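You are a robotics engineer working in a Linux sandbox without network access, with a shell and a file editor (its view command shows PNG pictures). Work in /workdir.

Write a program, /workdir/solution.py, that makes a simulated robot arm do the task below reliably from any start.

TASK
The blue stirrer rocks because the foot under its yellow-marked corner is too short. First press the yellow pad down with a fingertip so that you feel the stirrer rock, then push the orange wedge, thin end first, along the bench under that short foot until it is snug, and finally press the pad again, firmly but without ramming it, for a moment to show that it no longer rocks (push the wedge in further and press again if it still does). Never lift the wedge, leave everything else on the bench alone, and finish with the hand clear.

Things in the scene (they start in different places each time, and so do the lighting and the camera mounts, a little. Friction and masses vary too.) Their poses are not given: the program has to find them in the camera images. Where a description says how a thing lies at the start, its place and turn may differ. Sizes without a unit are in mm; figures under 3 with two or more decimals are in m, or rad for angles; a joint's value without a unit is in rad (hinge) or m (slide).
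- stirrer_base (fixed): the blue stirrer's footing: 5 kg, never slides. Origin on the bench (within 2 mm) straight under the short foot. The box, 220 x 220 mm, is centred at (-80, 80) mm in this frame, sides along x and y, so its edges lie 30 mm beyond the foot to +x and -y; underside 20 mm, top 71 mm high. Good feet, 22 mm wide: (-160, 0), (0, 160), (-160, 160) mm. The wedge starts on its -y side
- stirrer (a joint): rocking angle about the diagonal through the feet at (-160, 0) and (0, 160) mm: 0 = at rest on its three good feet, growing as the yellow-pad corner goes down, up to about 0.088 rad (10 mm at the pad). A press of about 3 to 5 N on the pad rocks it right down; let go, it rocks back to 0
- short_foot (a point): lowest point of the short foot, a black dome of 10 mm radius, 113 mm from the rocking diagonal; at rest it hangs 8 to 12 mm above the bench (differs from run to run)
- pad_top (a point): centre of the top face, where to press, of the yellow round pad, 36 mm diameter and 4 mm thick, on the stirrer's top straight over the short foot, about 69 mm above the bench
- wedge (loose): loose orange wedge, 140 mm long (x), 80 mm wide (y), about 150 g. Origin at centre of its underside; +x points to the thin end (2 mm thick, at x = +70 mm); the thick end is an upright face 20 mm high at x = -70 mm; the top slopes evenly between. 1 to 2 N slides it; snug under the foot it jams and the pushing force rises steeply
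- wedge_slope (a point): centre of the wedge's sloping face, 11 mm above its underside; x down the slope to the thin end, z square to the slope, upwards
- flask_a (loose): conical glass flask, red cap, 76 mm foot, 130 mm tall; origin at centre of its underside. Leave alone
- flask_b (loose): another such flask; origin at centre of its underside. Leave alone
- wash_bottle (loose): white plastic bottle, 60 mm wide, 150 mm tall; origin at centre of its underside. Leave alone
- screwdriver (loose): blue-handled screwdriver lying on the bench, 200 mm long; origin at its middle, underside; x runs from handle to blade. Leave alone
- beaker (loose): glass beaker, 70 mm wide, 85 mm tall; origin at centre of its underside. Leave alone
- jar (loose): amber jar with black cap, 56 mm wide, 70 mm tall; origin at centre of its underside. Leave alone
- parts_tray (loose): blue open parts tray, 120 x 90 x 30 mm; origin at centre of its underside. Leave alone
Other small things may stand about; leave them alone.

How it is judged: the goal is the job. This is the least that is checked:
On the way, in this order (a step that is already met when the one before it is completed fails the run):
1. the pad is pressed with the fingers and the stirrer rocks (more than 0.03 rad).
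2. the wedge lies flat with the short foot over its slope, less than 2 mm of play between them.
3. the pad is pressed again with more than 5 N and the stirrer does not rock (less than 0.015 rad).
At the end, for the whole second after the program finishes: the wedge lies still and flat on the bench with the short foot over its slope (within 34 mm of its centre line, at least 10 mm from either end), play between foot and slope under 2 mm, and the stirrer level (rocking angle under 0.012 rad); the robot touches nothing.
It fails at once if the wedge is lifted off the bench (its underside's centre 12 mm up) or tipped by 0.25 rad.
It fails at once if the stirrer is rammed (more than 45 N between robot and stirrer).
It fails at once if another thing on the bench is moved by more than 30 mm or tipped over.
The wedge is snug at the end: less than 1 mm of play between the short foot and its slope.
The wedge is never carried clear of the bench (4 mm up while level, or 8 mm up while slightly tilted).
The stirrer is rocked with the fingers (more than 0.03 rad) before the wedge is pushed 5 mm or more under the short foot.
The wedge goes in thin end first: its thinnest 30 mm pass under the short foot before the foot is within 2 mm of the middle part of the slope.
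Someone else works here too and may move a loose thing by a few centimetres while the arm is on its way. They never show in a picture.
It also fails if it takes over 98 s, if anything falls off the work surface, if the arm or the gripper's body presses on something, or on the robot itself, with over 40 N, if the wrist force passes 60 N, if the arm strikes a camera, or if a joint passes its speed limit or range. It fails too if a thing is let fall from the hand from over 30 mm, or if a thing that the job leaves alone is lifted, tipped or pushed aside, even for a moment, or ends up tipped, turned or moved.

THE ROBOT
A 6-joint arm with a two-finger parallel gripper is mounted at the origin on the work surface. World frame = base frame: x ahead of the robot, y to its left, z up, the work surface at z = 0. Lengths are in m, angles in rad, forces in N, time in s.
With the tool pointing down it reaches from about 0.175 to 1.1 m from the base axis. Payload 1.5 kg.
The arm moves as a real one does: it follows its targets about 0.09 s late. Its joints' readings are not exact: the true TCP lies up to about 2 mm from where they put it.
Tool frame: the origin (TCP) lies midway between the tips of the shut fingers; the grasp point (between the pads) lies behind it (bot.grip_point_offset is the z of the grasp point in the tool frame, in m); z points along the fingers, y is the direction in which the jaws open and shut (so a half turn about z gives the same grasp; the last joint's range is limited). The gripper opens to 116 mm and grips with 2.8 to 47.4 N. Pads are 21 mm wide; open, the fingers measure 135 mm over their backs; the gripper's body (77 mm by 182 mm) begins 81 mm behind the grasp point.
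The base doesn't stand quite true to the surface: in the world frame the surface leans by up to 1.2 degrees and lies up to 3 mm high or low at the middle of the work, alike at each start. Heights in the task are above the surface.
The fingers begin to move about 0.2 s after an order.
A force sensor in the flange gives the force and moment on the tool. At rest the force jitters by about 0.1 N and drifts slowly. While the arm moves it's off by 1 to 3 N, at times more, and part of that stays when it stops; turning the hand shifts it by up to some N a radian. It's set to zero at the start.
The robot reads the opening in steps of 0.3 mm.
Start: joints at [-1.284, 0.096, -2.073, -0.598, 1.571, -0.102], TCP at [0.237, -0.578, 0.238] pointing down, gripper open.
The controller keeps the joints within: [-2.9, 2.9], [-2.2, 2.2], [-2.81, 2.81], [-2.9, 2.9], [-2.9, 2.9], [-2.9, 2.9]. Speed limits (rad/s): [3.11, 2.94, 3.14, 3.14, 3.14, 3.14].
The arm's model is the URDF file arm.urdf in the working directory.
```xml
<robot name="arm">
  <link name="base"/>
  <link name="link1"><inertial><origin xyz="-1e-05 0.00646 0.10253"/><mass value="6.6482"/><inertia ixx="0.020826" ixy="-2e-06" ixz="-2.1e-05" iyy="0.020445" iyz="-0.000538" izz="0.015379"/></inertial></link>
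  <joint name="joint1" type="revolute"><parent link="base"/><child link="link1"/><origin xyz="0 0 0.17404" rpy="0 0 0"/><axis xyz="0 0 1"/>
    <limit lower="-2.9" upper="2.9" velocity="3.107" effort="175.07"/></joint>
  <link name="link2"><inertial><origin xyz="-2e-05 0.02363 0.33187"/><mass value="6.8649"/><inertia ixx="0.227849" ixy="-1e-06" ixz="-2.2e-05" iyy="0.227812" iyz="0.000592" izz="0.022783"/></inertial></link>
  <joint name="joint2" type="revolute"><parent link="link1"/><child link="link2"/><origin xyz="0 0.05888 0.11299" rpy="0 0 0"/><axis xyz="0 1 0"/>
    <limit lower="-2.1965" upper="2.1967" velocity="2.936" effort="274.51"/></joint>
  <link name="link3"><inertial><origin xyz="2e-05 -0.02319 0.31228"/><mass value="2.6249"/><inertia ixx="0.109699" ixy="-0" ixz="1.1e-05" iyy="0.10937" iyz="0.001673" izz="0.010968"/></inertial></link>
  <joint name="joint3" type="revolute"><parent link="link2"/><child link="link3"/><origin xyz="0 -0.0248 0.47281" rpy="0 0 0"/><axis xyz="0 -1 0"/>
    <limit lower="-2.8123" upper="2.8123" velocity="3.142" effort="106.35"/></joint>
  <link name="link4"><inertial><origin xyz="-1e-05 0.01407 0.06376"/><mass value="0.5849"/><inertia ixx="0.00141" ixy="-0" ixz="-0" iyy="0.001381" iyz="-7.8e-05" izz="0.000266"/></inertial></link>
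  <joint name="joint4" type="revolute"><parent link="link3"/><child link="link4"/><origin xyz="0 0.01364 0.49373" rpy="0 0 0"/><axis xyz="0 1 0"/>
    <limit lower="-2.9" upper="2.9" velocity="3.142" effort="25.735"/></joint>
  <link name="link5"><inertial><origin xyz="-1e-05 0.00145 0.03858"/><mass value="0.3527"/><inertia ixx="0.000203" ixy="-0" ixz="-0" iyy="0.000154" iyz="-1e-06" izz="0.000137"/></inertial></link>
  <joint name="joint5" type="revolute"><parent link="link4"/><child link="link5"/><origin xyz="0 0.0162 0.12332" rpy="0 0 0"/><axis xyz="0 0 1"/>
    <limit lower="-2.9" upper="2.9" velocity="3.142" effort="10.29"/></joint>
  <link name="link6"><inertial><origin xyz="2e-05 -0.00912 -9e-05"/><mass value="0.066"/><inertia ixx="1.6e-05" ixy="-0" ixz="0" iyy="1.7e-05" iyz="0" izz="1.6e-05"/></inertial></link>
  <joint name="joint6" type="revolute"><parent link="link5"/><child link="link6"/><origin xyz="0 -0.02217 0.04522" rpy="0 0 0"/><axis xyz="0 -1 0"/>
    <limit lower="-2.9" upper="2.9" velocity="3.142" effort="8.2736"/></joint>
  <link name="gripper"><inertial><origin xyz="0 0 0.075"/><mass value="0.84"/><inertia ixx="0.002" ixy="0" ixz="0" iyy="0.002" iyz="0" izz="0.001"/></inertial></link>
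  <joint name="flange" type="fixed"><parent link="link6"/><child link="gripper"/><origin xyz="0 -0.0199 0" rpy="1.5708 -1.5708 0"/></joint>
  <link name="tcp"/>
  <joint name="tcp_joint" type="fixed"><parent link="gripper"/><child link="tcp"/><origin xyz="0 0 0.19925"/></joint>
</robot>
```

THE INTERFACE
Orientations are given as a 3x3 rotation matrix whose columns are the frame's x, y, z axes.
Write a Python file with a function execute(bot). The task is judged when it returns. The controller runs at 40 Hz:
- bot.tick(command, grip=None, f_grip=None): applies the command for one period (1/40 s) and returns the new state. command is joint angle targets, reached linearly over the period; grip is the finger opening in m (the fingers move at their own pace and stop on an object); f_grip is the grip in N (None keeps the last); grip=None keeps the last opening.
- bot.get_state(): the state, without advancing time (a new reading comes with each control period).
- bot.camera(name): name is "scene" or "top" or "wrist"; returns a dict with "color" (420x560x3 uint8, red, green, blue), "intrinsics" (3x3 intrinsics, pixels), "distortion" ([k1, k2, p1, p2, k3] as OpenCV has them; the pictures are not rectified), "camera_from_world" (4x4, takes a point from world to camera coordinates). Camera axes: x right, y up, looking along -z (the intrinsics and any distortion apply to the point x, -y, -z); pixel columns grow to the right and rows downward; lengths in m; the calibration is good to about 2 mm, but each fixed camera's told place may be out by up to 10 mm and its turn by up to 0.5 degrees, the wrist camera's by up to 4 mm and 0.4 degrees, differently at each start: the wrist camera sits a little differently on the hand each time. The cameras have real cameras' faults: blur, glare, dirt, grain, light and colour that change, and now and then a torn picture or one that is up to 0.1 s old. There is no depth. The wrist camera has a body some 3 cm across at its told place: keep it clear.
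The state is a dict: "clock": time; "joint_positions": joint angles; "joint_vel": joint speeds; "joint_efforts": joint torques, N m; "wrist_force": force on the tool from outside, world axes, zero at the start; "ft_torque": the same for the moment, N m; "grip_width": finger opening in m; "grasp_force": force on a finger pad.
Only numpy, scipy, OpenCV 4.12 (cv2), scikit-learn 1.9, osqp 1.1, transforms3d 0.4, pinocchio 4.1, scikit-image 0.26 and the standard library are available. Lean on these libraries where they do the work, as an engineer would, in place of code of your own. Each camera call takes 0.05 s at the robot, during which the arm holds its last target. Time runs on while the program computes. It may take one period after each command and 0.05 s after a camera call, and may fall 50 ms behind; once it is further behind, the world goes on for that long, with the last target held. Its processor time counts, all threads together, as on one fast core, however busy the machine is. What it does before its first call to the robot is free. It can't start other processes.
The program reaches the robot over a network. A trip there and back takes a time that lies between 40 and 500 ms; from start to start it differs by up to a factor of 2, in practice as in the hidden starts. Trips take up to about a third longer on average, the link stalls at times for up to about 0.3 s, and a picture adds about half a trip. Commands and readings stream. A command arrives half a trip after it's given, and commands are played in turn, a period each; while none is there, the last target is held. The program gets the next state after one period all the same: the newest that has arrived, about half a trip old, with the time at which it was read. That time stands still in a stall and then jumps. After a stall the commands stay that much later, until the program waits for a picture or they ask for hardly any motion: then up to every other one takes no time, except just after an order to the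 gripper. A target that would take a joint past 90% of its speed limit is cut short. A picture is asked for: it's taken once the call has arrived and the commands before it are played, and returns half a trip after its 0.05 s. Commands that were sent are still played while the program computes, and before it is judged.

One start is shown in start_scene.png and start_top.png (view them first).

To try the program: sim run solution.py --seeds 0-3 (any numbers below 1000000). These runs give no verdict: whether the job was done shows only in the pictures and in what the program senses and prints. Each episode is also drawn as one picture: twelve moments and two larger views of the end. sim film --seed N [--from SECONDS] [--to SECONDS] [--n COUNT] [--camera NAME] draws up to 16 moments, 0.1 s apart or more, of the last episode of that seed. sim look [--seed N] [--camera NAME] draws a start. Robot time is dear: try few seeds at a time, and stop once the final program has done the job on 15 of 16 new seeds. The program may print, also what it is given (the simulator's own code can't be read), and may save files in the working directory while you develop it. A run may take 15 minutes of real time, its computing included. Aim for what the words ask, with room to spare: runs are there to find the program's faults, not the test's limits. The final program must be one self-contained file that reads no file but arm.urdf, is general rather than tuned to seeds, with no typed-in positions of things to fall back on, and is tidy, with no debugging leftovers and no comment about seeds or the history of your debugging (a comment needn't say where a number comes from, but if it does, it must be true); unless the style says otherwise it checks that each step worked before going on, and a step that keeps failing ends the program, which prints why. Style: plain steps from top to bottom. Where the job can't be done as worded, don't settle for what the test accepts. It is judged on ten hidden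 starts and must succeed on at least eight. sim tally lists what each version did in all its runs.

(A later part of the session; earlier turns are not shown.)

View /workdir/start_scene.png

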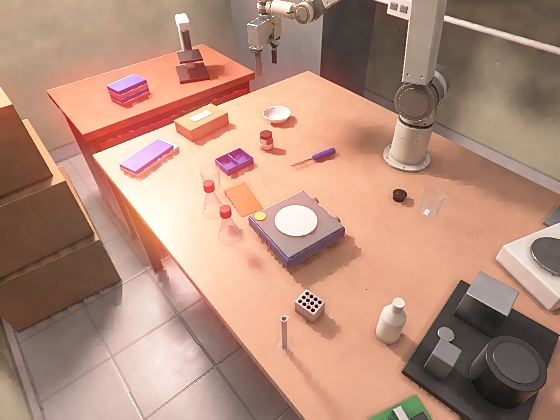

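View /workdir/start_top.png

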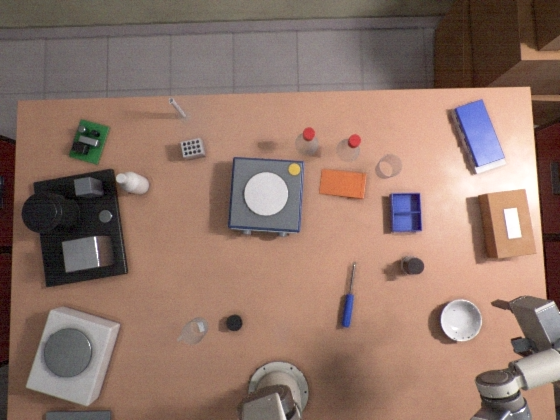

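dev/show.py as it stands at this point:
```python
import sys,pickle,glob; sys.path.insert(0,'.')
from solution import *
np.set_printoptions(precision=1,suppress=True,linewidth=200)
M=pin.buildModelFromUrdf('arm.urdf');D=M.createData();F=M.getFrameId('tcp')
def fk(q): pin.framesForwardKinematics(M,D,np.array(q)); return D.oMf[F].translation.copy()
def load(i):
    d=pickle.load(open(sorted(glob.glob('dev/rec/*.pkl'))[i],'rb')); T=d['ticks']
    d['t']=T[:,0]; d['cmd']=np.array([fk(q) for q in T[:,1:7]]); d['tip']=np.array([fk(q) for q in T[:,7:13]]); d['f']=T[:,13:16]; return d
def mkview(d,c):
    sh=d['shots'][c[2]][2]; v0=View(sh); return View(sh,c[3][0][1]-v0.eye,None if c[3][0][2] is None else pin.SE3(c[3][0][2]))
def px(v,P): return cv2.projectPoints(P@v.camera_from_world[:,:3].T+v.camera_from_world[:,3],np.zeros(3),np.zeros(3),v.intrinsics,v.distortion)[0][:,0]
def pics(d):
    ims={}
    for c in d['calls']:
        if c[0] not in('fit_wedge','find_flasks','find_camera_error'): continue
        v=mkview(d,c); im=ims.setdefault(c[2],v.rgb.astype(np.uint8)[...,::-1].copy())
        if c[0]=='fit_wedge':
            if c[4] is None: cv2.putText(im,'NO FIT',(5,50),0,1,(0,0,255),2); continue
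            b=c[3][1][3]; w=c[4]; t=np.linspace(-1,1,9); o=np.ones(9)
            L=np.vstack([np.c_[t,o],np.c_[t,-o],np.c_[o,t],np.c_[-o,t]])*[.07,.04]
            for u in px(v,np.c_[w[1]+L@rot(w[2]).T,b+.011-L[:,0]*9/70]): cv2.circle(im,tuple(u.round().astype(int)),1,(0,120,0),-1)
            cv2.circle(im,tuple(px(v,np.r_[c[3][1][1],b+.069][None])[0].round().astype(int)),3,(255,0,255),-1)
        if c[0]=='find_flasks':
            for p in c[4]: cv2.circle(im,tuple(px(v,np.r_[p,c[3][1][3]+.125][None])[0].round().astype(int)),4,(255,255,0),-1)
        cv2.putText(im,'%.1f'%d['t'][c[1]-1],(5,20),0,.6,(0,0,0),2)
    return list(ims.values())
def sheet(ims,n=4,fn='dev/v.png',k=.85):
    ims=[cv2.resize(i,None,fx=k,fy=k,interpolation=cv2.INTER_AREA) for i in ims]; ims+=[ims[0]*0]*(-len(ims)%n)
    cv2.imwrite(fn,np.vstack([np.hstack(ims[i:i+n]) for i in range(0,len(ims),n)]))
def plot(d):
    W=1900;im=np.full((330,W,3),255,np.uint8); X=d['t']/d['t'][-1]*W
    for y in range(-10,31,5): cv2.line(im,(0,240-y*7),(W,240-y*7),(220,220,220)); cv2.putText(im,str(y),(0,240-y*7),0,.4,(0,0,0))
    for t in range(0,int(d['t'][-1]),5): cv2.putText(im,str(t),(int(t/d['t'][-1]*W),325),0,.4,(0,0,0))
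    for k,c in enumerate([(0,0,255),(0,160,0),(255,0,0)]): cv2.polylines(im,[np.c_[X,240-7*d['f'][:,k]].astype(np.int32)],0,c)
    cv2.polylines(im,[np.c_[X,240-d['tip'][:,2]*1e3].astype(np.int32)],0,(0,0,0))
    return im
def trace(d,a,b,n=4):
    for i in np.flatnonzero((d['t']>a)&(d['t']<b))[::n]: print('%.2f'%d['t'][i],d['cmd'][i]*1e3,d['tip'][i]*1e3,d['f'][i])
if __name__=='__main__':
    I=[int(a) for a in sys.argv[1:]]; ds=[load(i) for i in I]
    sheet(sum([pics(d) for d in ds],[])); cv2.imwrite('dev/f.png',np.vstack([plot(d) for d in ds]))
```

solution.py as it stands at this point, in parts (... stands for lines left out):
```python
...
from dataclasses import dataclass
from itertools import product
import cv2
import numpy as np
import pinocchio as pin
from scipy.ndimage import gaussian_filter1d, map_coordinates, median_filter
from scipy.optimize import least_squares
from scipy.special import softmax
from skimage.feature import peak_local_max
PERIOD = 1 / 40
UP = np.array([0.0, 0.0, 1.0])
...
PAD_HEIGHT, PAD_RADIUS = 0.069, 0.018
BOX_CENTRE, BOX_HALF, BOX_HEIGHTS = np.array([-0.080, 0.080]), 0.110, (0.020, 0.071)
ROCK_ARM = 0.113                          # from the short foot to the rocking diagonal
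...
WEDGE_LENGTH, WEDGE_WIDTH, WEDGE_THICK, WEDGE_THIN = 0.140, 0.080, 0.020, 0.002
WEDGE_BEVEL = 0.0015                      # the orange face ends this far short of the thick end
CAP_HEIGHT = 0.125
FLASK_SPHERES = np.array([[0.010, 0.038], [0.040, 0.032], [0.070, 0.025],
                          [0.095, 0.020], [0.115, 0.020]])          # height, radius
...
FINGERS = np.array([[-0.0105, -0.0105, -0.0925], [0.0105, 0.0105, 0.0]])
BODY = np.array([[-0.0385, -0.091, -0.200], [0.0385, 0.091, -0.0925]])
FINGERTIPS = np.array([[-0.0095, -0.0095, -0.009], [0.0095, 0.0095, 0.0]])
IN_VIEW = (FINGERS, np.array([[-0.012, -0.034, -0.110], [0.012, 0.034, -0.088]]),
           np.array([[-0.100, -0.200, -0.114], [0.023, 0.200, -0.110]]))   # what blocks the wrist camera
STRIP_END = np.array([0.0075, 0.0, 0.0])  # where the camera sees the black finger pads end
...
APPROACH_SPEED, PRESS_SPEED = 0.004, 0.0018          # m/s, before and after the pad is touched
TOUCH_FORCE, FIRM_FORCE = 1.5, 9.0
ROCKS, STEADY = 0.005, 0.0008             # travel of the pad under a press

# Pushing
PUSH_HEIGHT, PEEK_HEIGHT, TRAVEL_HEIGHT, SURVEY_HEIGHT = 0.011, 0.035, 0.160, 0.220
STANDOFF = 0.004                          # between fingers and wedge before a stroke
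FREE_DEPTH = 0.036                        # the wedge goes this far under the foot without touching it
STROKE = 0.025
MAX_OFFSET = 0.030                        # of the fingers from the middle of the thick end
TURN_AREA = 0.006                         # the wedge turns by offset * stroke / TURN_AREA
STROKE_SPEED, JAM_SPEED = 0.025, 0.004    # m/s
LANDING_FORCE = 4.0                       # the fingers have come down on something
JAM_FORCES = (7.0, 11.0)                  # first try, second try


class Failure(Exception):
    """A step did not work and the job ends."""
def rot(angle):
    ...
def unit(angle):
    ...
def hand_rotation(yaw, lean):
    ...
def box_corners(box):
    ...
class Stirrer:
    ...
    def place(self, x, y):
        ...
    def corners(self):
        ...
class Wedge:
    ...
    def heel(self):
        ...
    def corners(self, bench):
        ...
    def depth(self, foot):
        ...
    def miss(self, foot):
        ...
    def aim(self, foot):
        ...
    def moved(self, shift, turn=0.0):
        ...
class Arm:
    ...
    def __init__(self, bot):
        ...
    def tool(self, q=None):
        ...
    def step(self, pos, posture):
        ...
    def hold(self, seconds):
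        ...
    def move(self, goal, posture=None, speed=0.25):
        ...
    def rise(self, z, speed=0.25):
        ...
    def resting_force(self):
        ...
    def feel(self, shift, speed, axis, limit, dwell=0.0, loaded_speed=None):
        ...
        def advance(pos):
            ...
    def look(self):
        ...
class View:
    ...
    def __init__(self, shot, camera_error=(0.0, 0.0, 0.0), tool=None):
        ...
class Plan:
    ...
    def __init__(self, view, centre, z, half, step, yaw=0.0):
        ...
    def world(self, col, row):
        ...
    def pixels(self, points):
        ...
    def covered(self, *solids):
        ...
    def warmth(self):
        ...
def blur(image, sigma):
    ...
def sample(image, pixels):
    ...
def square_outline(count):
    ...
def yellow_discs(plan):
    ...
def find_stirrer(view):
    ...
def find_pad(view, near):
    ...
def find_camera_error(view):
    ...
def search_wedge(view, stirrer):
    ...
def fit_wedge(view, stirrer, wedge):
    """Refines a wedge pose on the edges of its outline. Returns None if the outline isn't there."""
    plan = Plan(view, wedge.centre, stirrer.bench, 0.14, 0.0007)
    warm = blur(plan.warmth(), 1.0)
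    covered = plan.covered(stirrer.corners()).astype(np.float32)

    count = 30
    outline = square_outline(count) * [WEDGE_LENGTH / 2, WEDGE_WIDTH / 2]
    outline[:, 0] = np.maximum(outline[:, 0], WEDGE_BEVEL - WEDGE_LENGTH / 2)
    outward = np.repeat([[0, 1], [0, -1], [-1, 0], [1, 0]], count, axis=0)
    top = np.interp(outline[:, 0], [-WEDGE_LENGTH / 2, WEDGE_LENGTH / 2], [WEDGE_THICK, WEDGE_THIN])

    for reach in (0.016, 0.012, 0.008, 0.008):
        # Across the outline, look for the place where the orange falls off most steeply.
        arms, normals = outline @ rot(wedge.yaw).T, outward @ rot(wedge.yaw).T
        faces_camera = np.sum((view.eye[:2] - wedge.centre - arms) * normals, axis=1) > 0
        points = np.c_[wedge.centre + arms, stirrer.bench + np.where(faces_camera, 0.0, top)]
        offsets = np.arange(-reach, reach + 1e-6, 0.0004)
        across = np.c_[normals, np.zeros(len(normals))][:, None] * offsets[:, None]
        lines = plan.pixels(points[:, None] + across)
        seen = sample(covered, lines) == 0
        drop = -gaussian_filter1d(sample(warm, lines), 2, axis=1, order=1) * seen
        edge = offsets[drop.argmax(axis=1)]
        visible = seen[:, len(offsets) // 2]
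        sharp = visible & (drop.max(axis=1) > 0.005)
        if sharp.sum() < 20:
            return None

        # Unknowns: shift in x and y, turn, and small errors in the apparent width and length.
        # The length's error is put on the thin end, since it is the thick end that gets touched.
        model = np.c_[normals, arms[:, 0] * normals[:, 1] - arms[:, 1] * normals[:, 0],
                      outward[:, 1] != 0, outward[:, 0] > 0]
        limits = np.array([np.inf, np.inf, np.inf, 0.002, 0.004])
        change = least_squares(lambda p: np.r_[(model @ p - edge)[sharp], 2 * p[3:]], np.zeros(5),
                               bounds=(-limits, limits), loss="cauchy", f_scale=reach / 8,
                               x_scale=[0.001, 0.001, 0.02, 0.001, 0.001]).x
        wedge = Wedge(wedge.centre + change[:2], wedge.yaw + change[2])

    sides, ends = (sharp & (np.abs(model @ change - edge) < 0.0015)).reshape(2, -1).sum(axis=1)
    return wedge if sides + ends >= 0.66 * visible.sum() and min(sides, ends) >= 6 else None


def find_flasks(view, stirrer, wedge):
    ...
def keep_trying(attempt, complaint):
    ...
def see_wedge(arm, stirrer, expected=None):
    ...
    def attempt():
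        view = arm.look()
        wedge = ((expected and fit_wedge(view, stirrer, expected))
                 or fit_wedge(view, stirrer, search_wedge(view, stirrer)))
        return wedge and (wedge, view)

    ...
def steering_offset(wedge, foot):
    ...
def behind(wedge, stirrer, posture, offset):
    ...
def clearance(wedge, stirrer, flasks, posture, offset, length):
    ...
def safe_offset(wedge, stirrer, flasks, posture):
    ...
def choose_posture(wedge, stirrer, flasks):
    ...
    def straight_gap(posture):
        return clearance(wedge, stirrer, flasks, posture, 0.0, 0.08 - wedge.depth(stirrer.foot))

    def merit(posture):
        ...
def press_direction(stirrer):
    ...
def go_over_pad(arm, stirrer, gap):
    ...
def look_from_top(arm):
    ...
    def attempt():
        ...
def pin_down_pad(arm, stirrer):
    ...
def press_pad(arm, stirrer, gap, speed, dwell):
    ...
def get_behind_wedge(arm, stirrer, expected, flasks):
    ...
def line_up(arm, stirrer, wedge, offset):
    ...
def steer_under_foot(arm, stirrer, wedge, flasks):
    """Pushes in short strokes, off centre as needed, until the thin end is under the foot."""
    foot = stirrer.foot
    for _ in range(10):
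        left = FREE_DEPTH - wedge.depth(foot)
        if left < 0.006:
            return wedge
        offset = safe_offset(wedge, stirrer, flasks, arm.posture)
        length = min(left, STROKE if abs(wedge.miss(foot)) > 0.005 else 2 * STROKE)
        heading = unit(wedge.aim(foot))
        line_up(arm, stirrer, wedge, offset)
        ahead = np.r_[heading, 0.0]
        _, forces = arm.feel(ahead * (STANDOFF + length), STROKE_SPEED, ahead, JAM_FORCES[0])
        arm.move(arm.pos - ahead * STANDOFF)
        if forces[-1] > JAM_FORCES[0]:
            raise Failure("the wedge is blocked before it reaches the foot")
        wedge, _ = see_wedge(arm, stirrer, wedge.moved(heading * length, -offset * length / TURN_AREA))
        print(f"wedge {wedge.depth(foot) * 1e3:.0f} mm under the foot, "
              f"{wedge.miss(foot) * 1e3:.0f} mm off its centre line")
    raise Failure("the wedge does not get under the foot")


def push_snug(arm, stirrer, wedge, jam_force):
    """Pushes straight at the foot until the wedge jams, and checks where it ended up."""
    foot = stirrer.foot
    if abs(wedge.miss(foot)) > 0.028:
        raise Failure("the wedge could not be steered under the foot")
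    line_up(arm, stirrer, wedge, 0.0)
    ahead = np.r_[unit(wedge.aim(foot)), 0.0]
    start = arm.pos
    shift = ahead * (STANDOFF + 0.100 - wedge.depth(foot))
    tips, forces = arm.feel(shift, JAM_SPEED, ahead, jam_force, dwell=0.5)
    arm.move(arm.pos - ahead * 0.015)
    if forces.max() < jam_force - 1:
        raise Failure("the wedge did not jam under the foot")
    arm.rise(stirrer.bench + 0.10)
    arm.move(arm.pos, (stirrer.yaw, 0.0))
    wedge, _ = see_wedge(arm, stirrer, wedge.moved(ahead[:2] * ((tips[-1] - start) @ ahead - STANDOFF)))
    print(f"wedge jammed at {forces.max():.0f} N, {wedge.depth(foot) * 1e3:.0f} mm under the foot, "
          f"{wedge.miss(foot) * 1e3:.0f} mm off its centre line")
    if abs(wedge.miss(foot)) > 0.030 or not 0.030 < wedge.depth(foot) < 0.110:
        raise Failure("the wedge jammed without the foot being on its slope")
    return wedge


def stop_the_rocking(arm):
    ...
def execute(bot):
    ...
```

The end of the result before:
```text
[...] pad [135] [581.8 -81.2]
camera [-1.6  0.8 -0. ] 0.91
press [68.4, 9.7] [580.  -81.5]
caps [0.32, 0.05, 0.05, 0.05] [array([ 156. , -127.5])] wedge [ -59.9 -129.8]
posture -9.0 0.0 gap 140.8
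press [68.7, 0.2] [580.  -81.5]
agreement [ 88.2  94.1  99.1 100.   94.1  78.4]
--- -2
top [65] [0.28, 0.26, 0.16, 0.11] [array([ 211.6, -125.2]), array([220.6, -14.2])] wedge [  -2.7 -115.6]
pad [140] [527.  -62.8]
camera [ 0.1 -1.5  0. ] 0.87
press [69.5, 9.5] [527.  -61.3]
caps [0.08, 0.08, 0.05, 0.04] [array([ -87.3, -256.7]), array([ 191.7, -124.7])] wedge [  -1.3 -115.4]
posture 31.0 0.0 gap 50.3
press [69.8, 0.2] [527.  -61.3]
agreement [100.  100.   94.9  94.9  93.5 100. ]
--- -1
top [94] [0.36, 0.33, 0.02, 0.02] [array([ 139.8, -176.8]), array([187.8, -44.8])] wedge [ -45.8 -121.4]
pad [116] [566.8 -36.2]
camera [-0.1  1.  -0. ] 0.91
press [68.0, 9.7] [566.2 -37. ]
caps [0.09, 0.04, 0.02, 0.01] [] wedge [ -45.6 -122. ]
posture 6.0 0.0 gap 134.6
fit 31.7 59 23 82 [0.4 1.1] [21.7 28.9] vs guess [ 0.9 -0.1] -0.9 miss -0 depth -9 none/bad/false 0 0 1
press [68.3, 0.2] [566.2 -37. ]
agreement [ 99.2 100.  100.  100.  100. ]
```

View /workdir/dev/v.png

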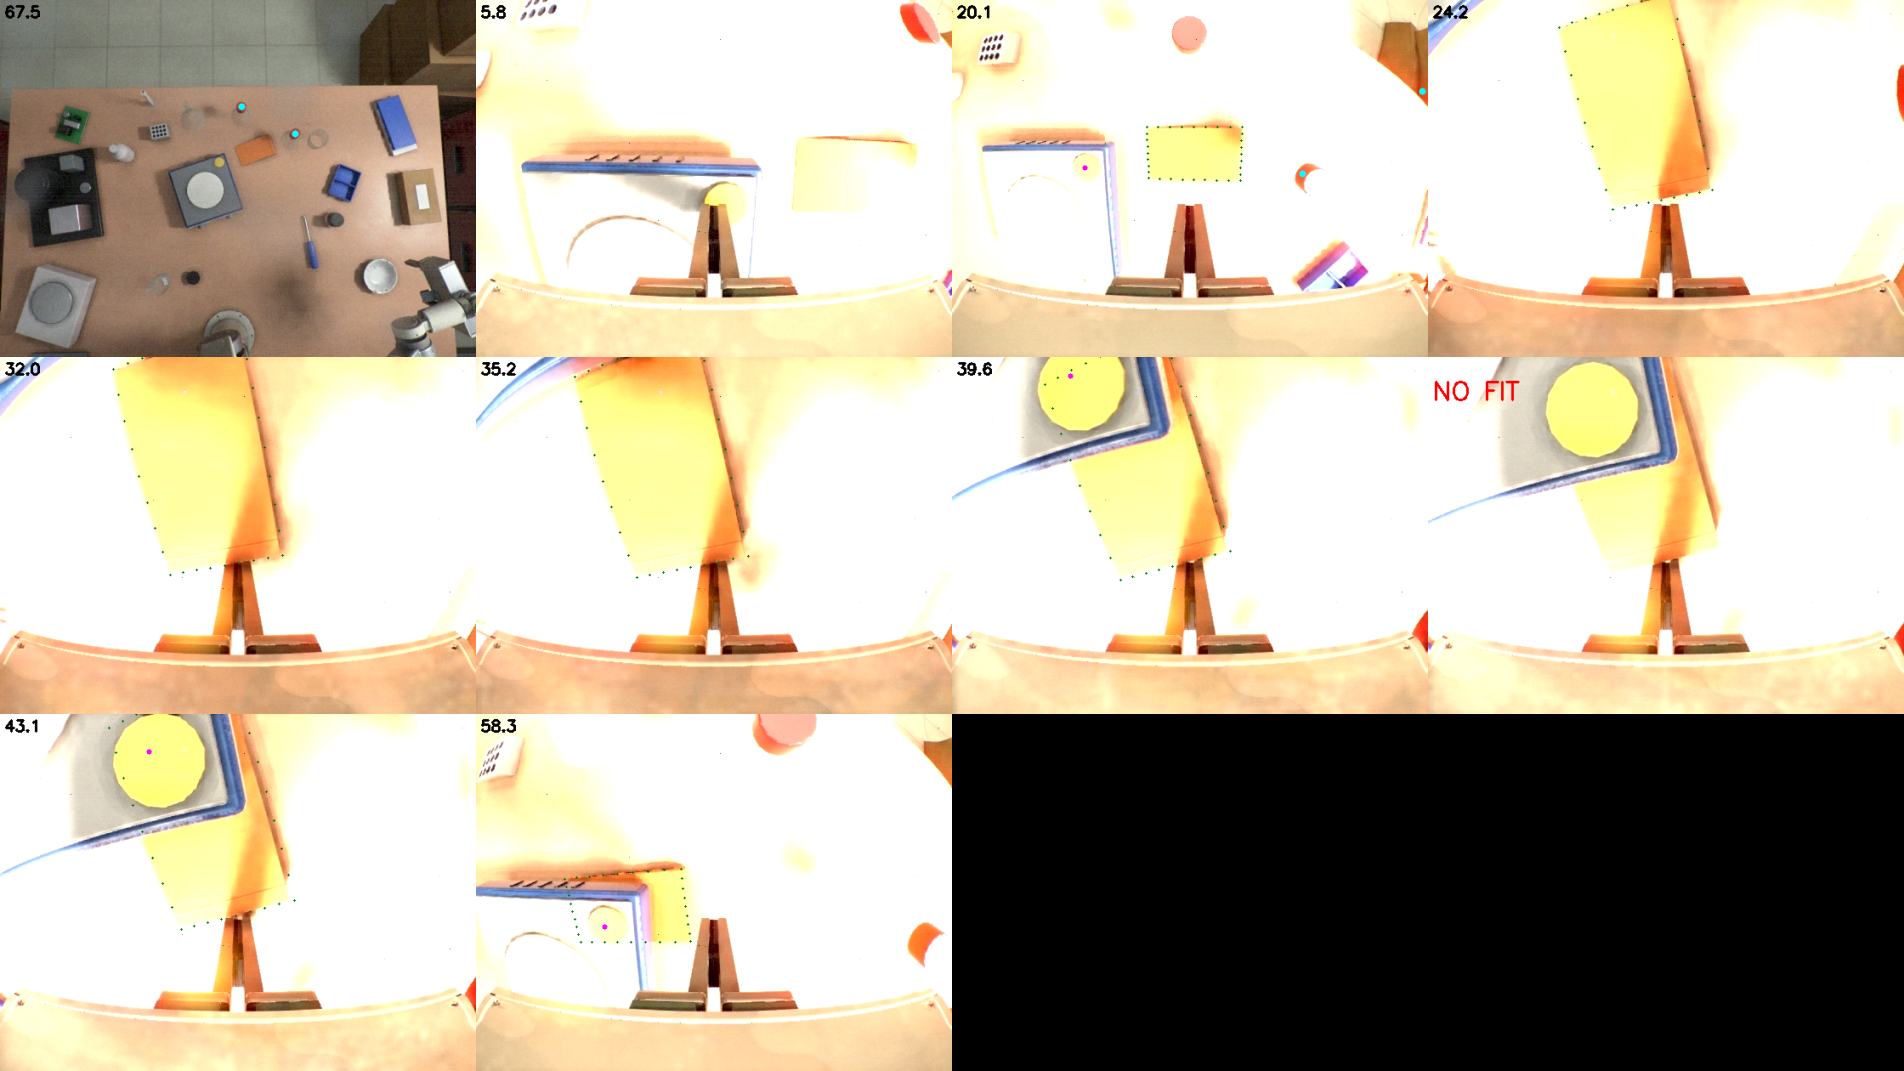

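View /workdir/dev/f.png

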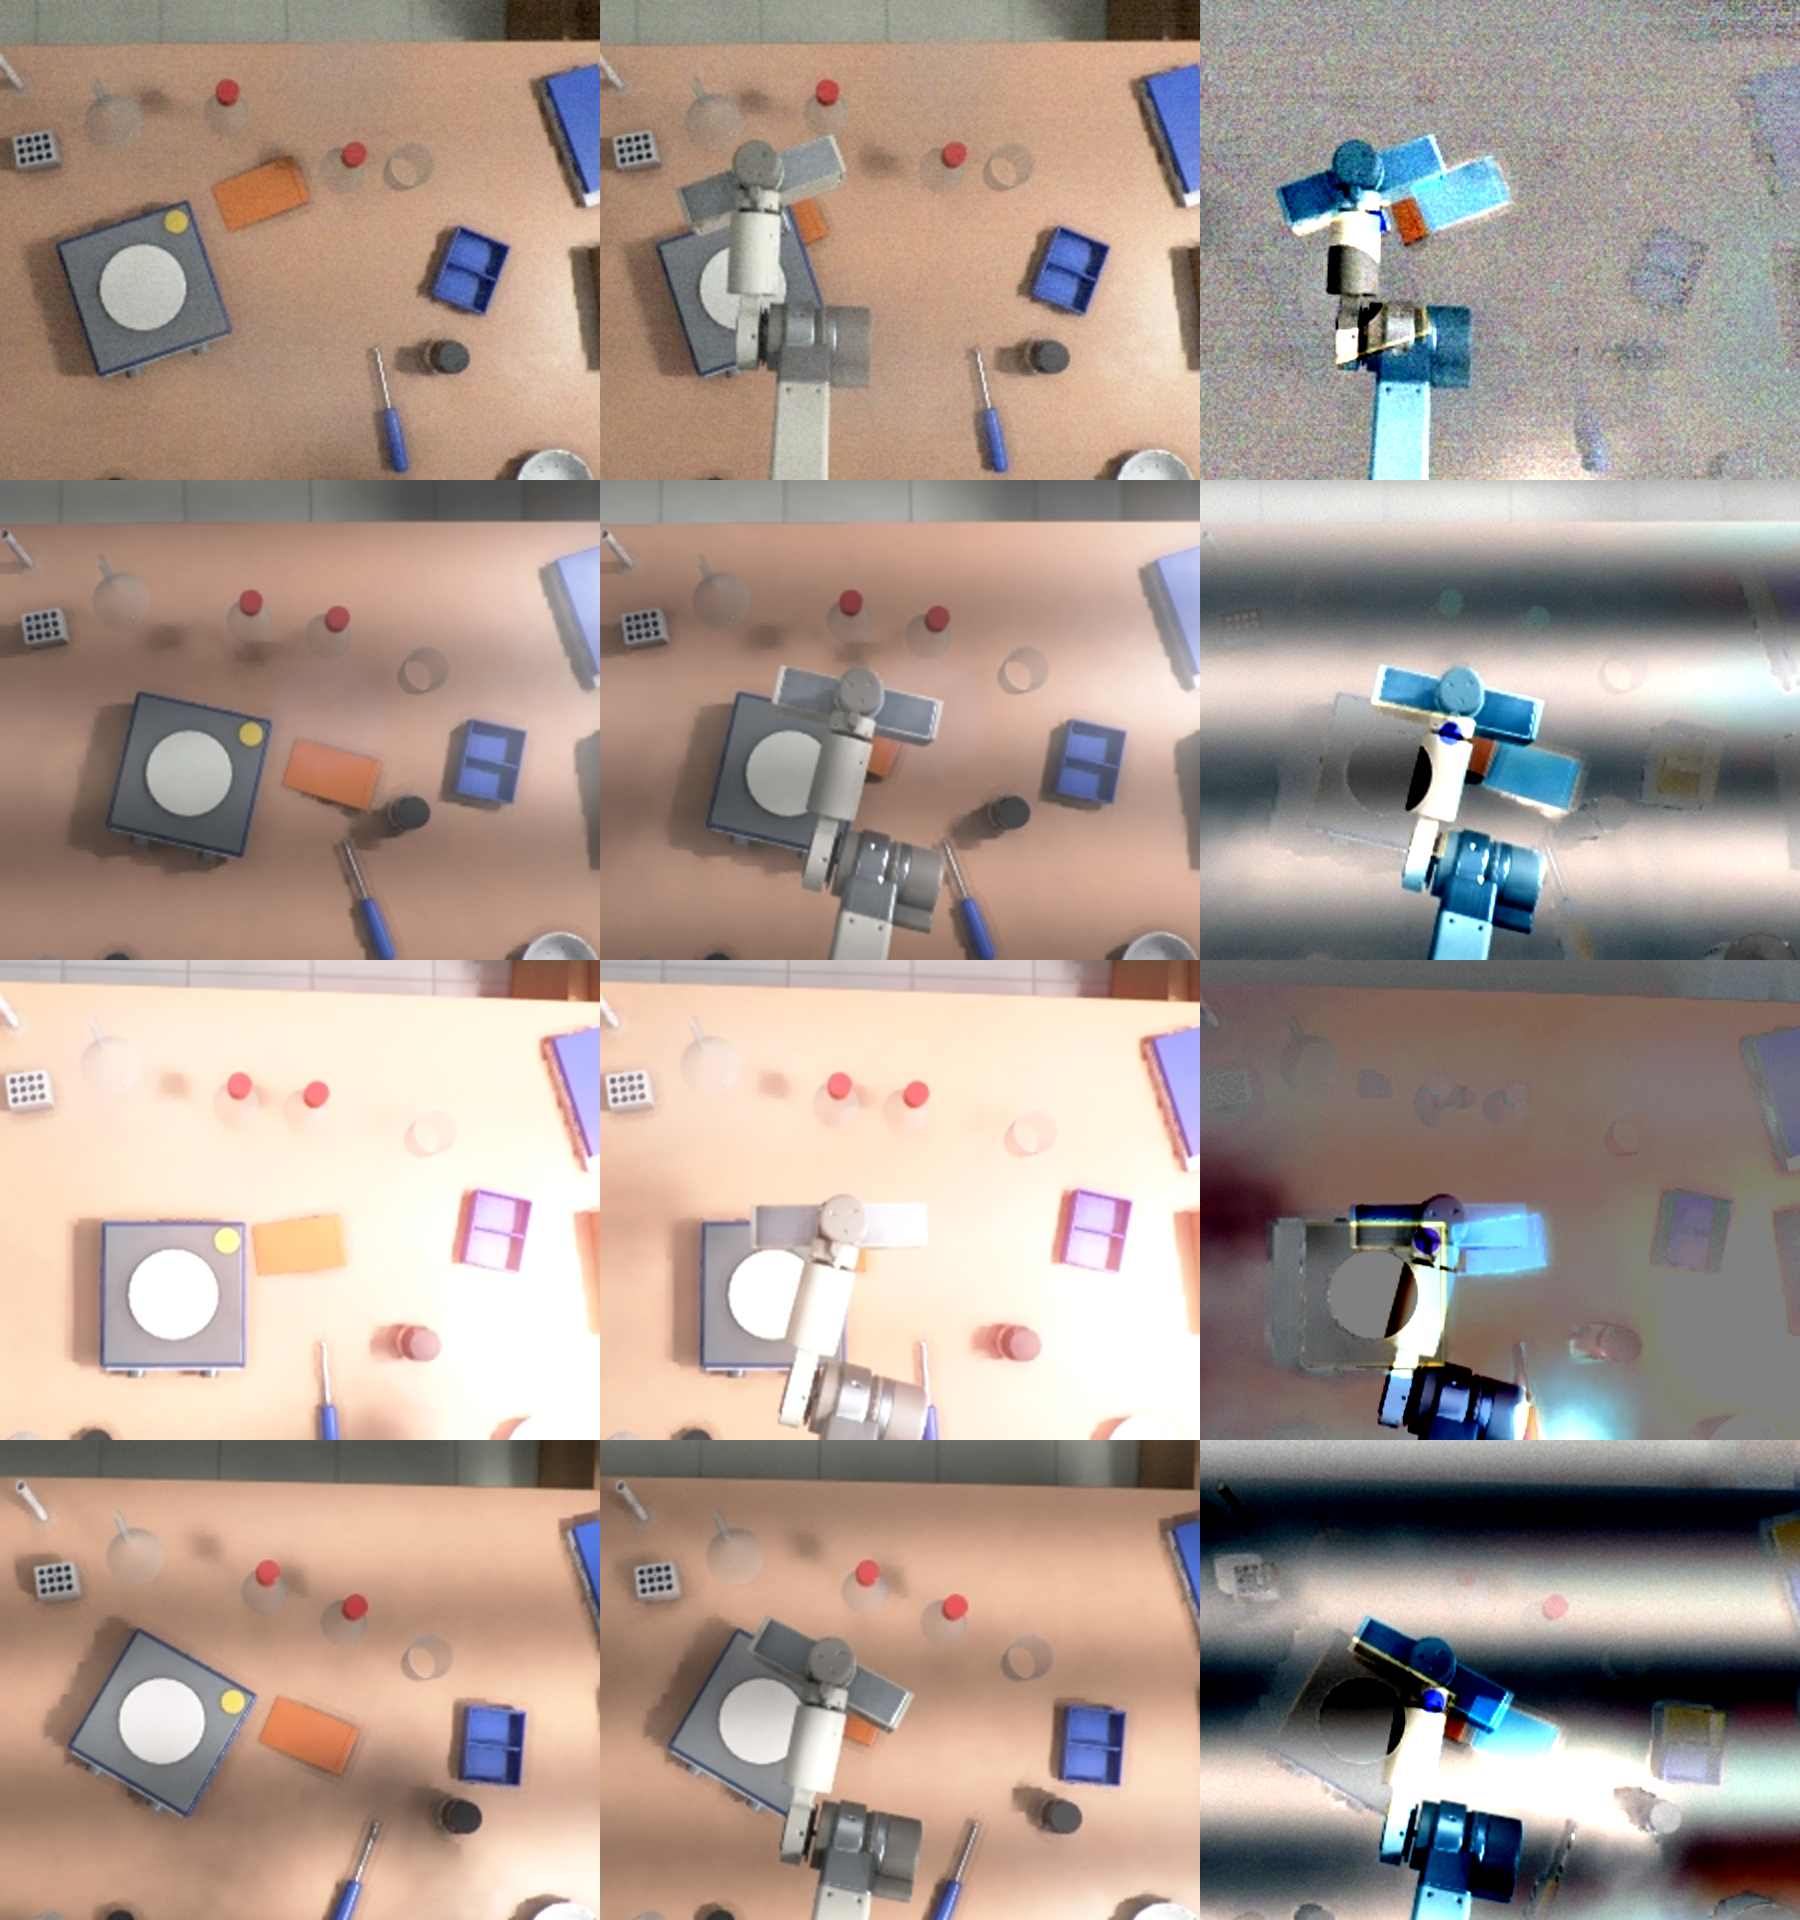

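```bash
cd /workdir; python3 - <<'E'
s=open('solution.py').read()
def rep(a,b):
    global s
    assert s.count(a)==1,a
    s=s.replace(a,b)
rep('''edges of its outline. Returns None if the outline isn't there."""''','''edges of its outline.
    Returns the share of the visible outline that lies on an edge, and the pose."""''')
rep('''        if sharp.sum() < 20:
            return None''','''        if sharp.sum() < 20:
            return 0.0, wedge''')
rep('''    return wedge if sides + ends >= 0.66 * visible.sum() and min(sides, ends) >= 6 else None''',
'''    return ((sides + ends) / visible.sum() if min(sides, ends) >= 6 else 0.0), wedge''')
rep('''        wedge = ((expected and fit_wedge(view, stirrer, expected))
                 or fit_wedge(view, stirrer, search_wedge(view, stirrer)))
        return wedge and (wedge, view)
''','''        fits = [fit_wedge(view, stirrer, expected)] if expected else []
        if not fits or fits[0][0] < 0.85:
            fits.append(fit_wedge(view, stirrer, search_wedge(view, stirrer)))
        share, wedge = max(fits, key=lambda fit: fit[0])
        return (wedge, view) if share >= 0.55 else None
''')
rep('0.025, 0.004    # m/s','0.025, 0.006    # m/s')
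rep('gap=0.005','gap=0.004')
rep('if left < 0.006','if left < 0.012')
rep('0.0, 0.08 - wedge.depth(stirrer.foot))','0.0, MAX_DEPTH - wedge.depth(stirrer.foot))')
rep('STANDOFF + 0.100 - wedge.depth(foot)','STANDOFF + MAX_DEPTH - wedge.depth(foot)')
rep('STROKE = 0.025\n','MAX_DEPTH = 0.100                         # and must have jammed before it is this far under\nSTROKE = 0.025\n')
open('solution.py','w').write(s)
s=open('dev/show.py').read()
s=s.replace("if c[4] is None: cv2","if c[4][0]<.55: cv2").replace("w=c[4];","w=c[4][1];")
open('dev/show.py','w').write(s)
E
cat > dev/h1.py <<'E'
_feel=Arm.feel; _n=[0]
def _early(self,shift,speed,axis,limit,dwell=0.0,loaded_speed=None):
    # first jam push is cut short and reported as jammed
    if speed==JAM_SPEED and _n[0]==0:
        _n[0]=1; t,f=_feel(self,shift*0.3,speed,axis,limit,dwell); self.hold(3.0); return t,f+8
    return _feel(self,shift,speed,axis,limit,dwell,loaded_speed)
Arm.feel=_early
E
cat > dev/h2.py <<'E'
_see=see_wedge; _n=[0]
def see_wedge(arm,stirrer,expected=None):
    # after the survey picture, shove the wedge sideways and return the stale pose
    w,v=_see(arm,stirrer,expected)
    if _n[0]==0:
        _n[0]=1; home=arm.pos; n=unit(w.yaw+np.pi/2)*-np.sign(w.miss(stirrer.foot)); p=w.centre-.025*unit(w.yaw)-.062*n
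        arm.move(np.r_[p,.1]); arm.rise(stirrer.bench+.006,speed=.05); arm.move(arm.pos+np.r_[n*.042,0],speed=.03); arm.move(arm.pos-np.r_[n*.01,0]); arm.move(np.r_[arm.pos[:2],.1]); arm.move(home)
    else: print('   seen: miss %.0f depth %.0f'%(w.miss(stirrer.foot)*1e3,w.depth(stirrer.foot)*1e3))
    return w,v
E
cat solution.py dev/h1.py dev/rec.py dev/extra.py > dev/run.py; sim run dev/run.py --seeds 48
cat solution.py dev/h2.py dev/rec.py dev/extra.py > dev/run.py; sim run dev/run.py --seeds 73; python3 dev/show.py -2 -1
```

View /workdir/dev/v.png

View /workdir/dev/f.png

```text
seed 48: ran (63.24 s, 0.06 s of it while the program computed)
  peaks (forces smoothed over 0.04 s; joint_speed as a share of its limit): {'wrist_N': 22.11, 'joint_speed': 0.28}
  printed:
    first press: the pad went down 9.6 mm
    wedge -58 mm under the foot, 4 mm off its centre line
    wedge -8 mm under the foot, -1 mm off its centre line
    wedge 36 mm under the foot, 1 mm off its centre line
    wedge jammed at 10 N, 74 mm under the foot, -1 mm off its centre line
    test press: the pad went down 0.2 mm and was held with 17 N
    done: the stirrer no longer rocks
    dev/rec/1799222135786176647.pkl
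seed 48 drawn, picture: /workdir/pics/film_15_48.png
1 run
seed 73: ran (60.13 s, 0.25 s of it while the program computed)
  peaks (forces smoothed over 0.04 s; joint_speed as a share of its limit): {'wrist_N': 20.53, 'joint_speed': 0.28}
  printed:
    first press: the pad went down 9.5 mm
       seen: miss -27 depth -53
       seen: miss -26 depth -53
       seen: miss -4 depth -33
    wedge -33 mm under the foot, -4 mm off its centre line
       seen: miss -1 depth 17
    wedge 17 mm under the foot, -1 mm off its centre line
       seen: miss -3 depth 37
    wedge 37 mm under the foot, -3 mm off its centre line
       seen: miss -3 depth 82
    wedge jammed at 9 N, 82 mm under the foot, -3 mm off its centre line
    test press: the pad went down 0.2 mm and was held with 16 N
    done: the stirrer no longer rocks
    dev/rec/1799222210476058995.pkl
seed 73 drawn, picture: /workdir/pics/film_16_73.png
1 run
```

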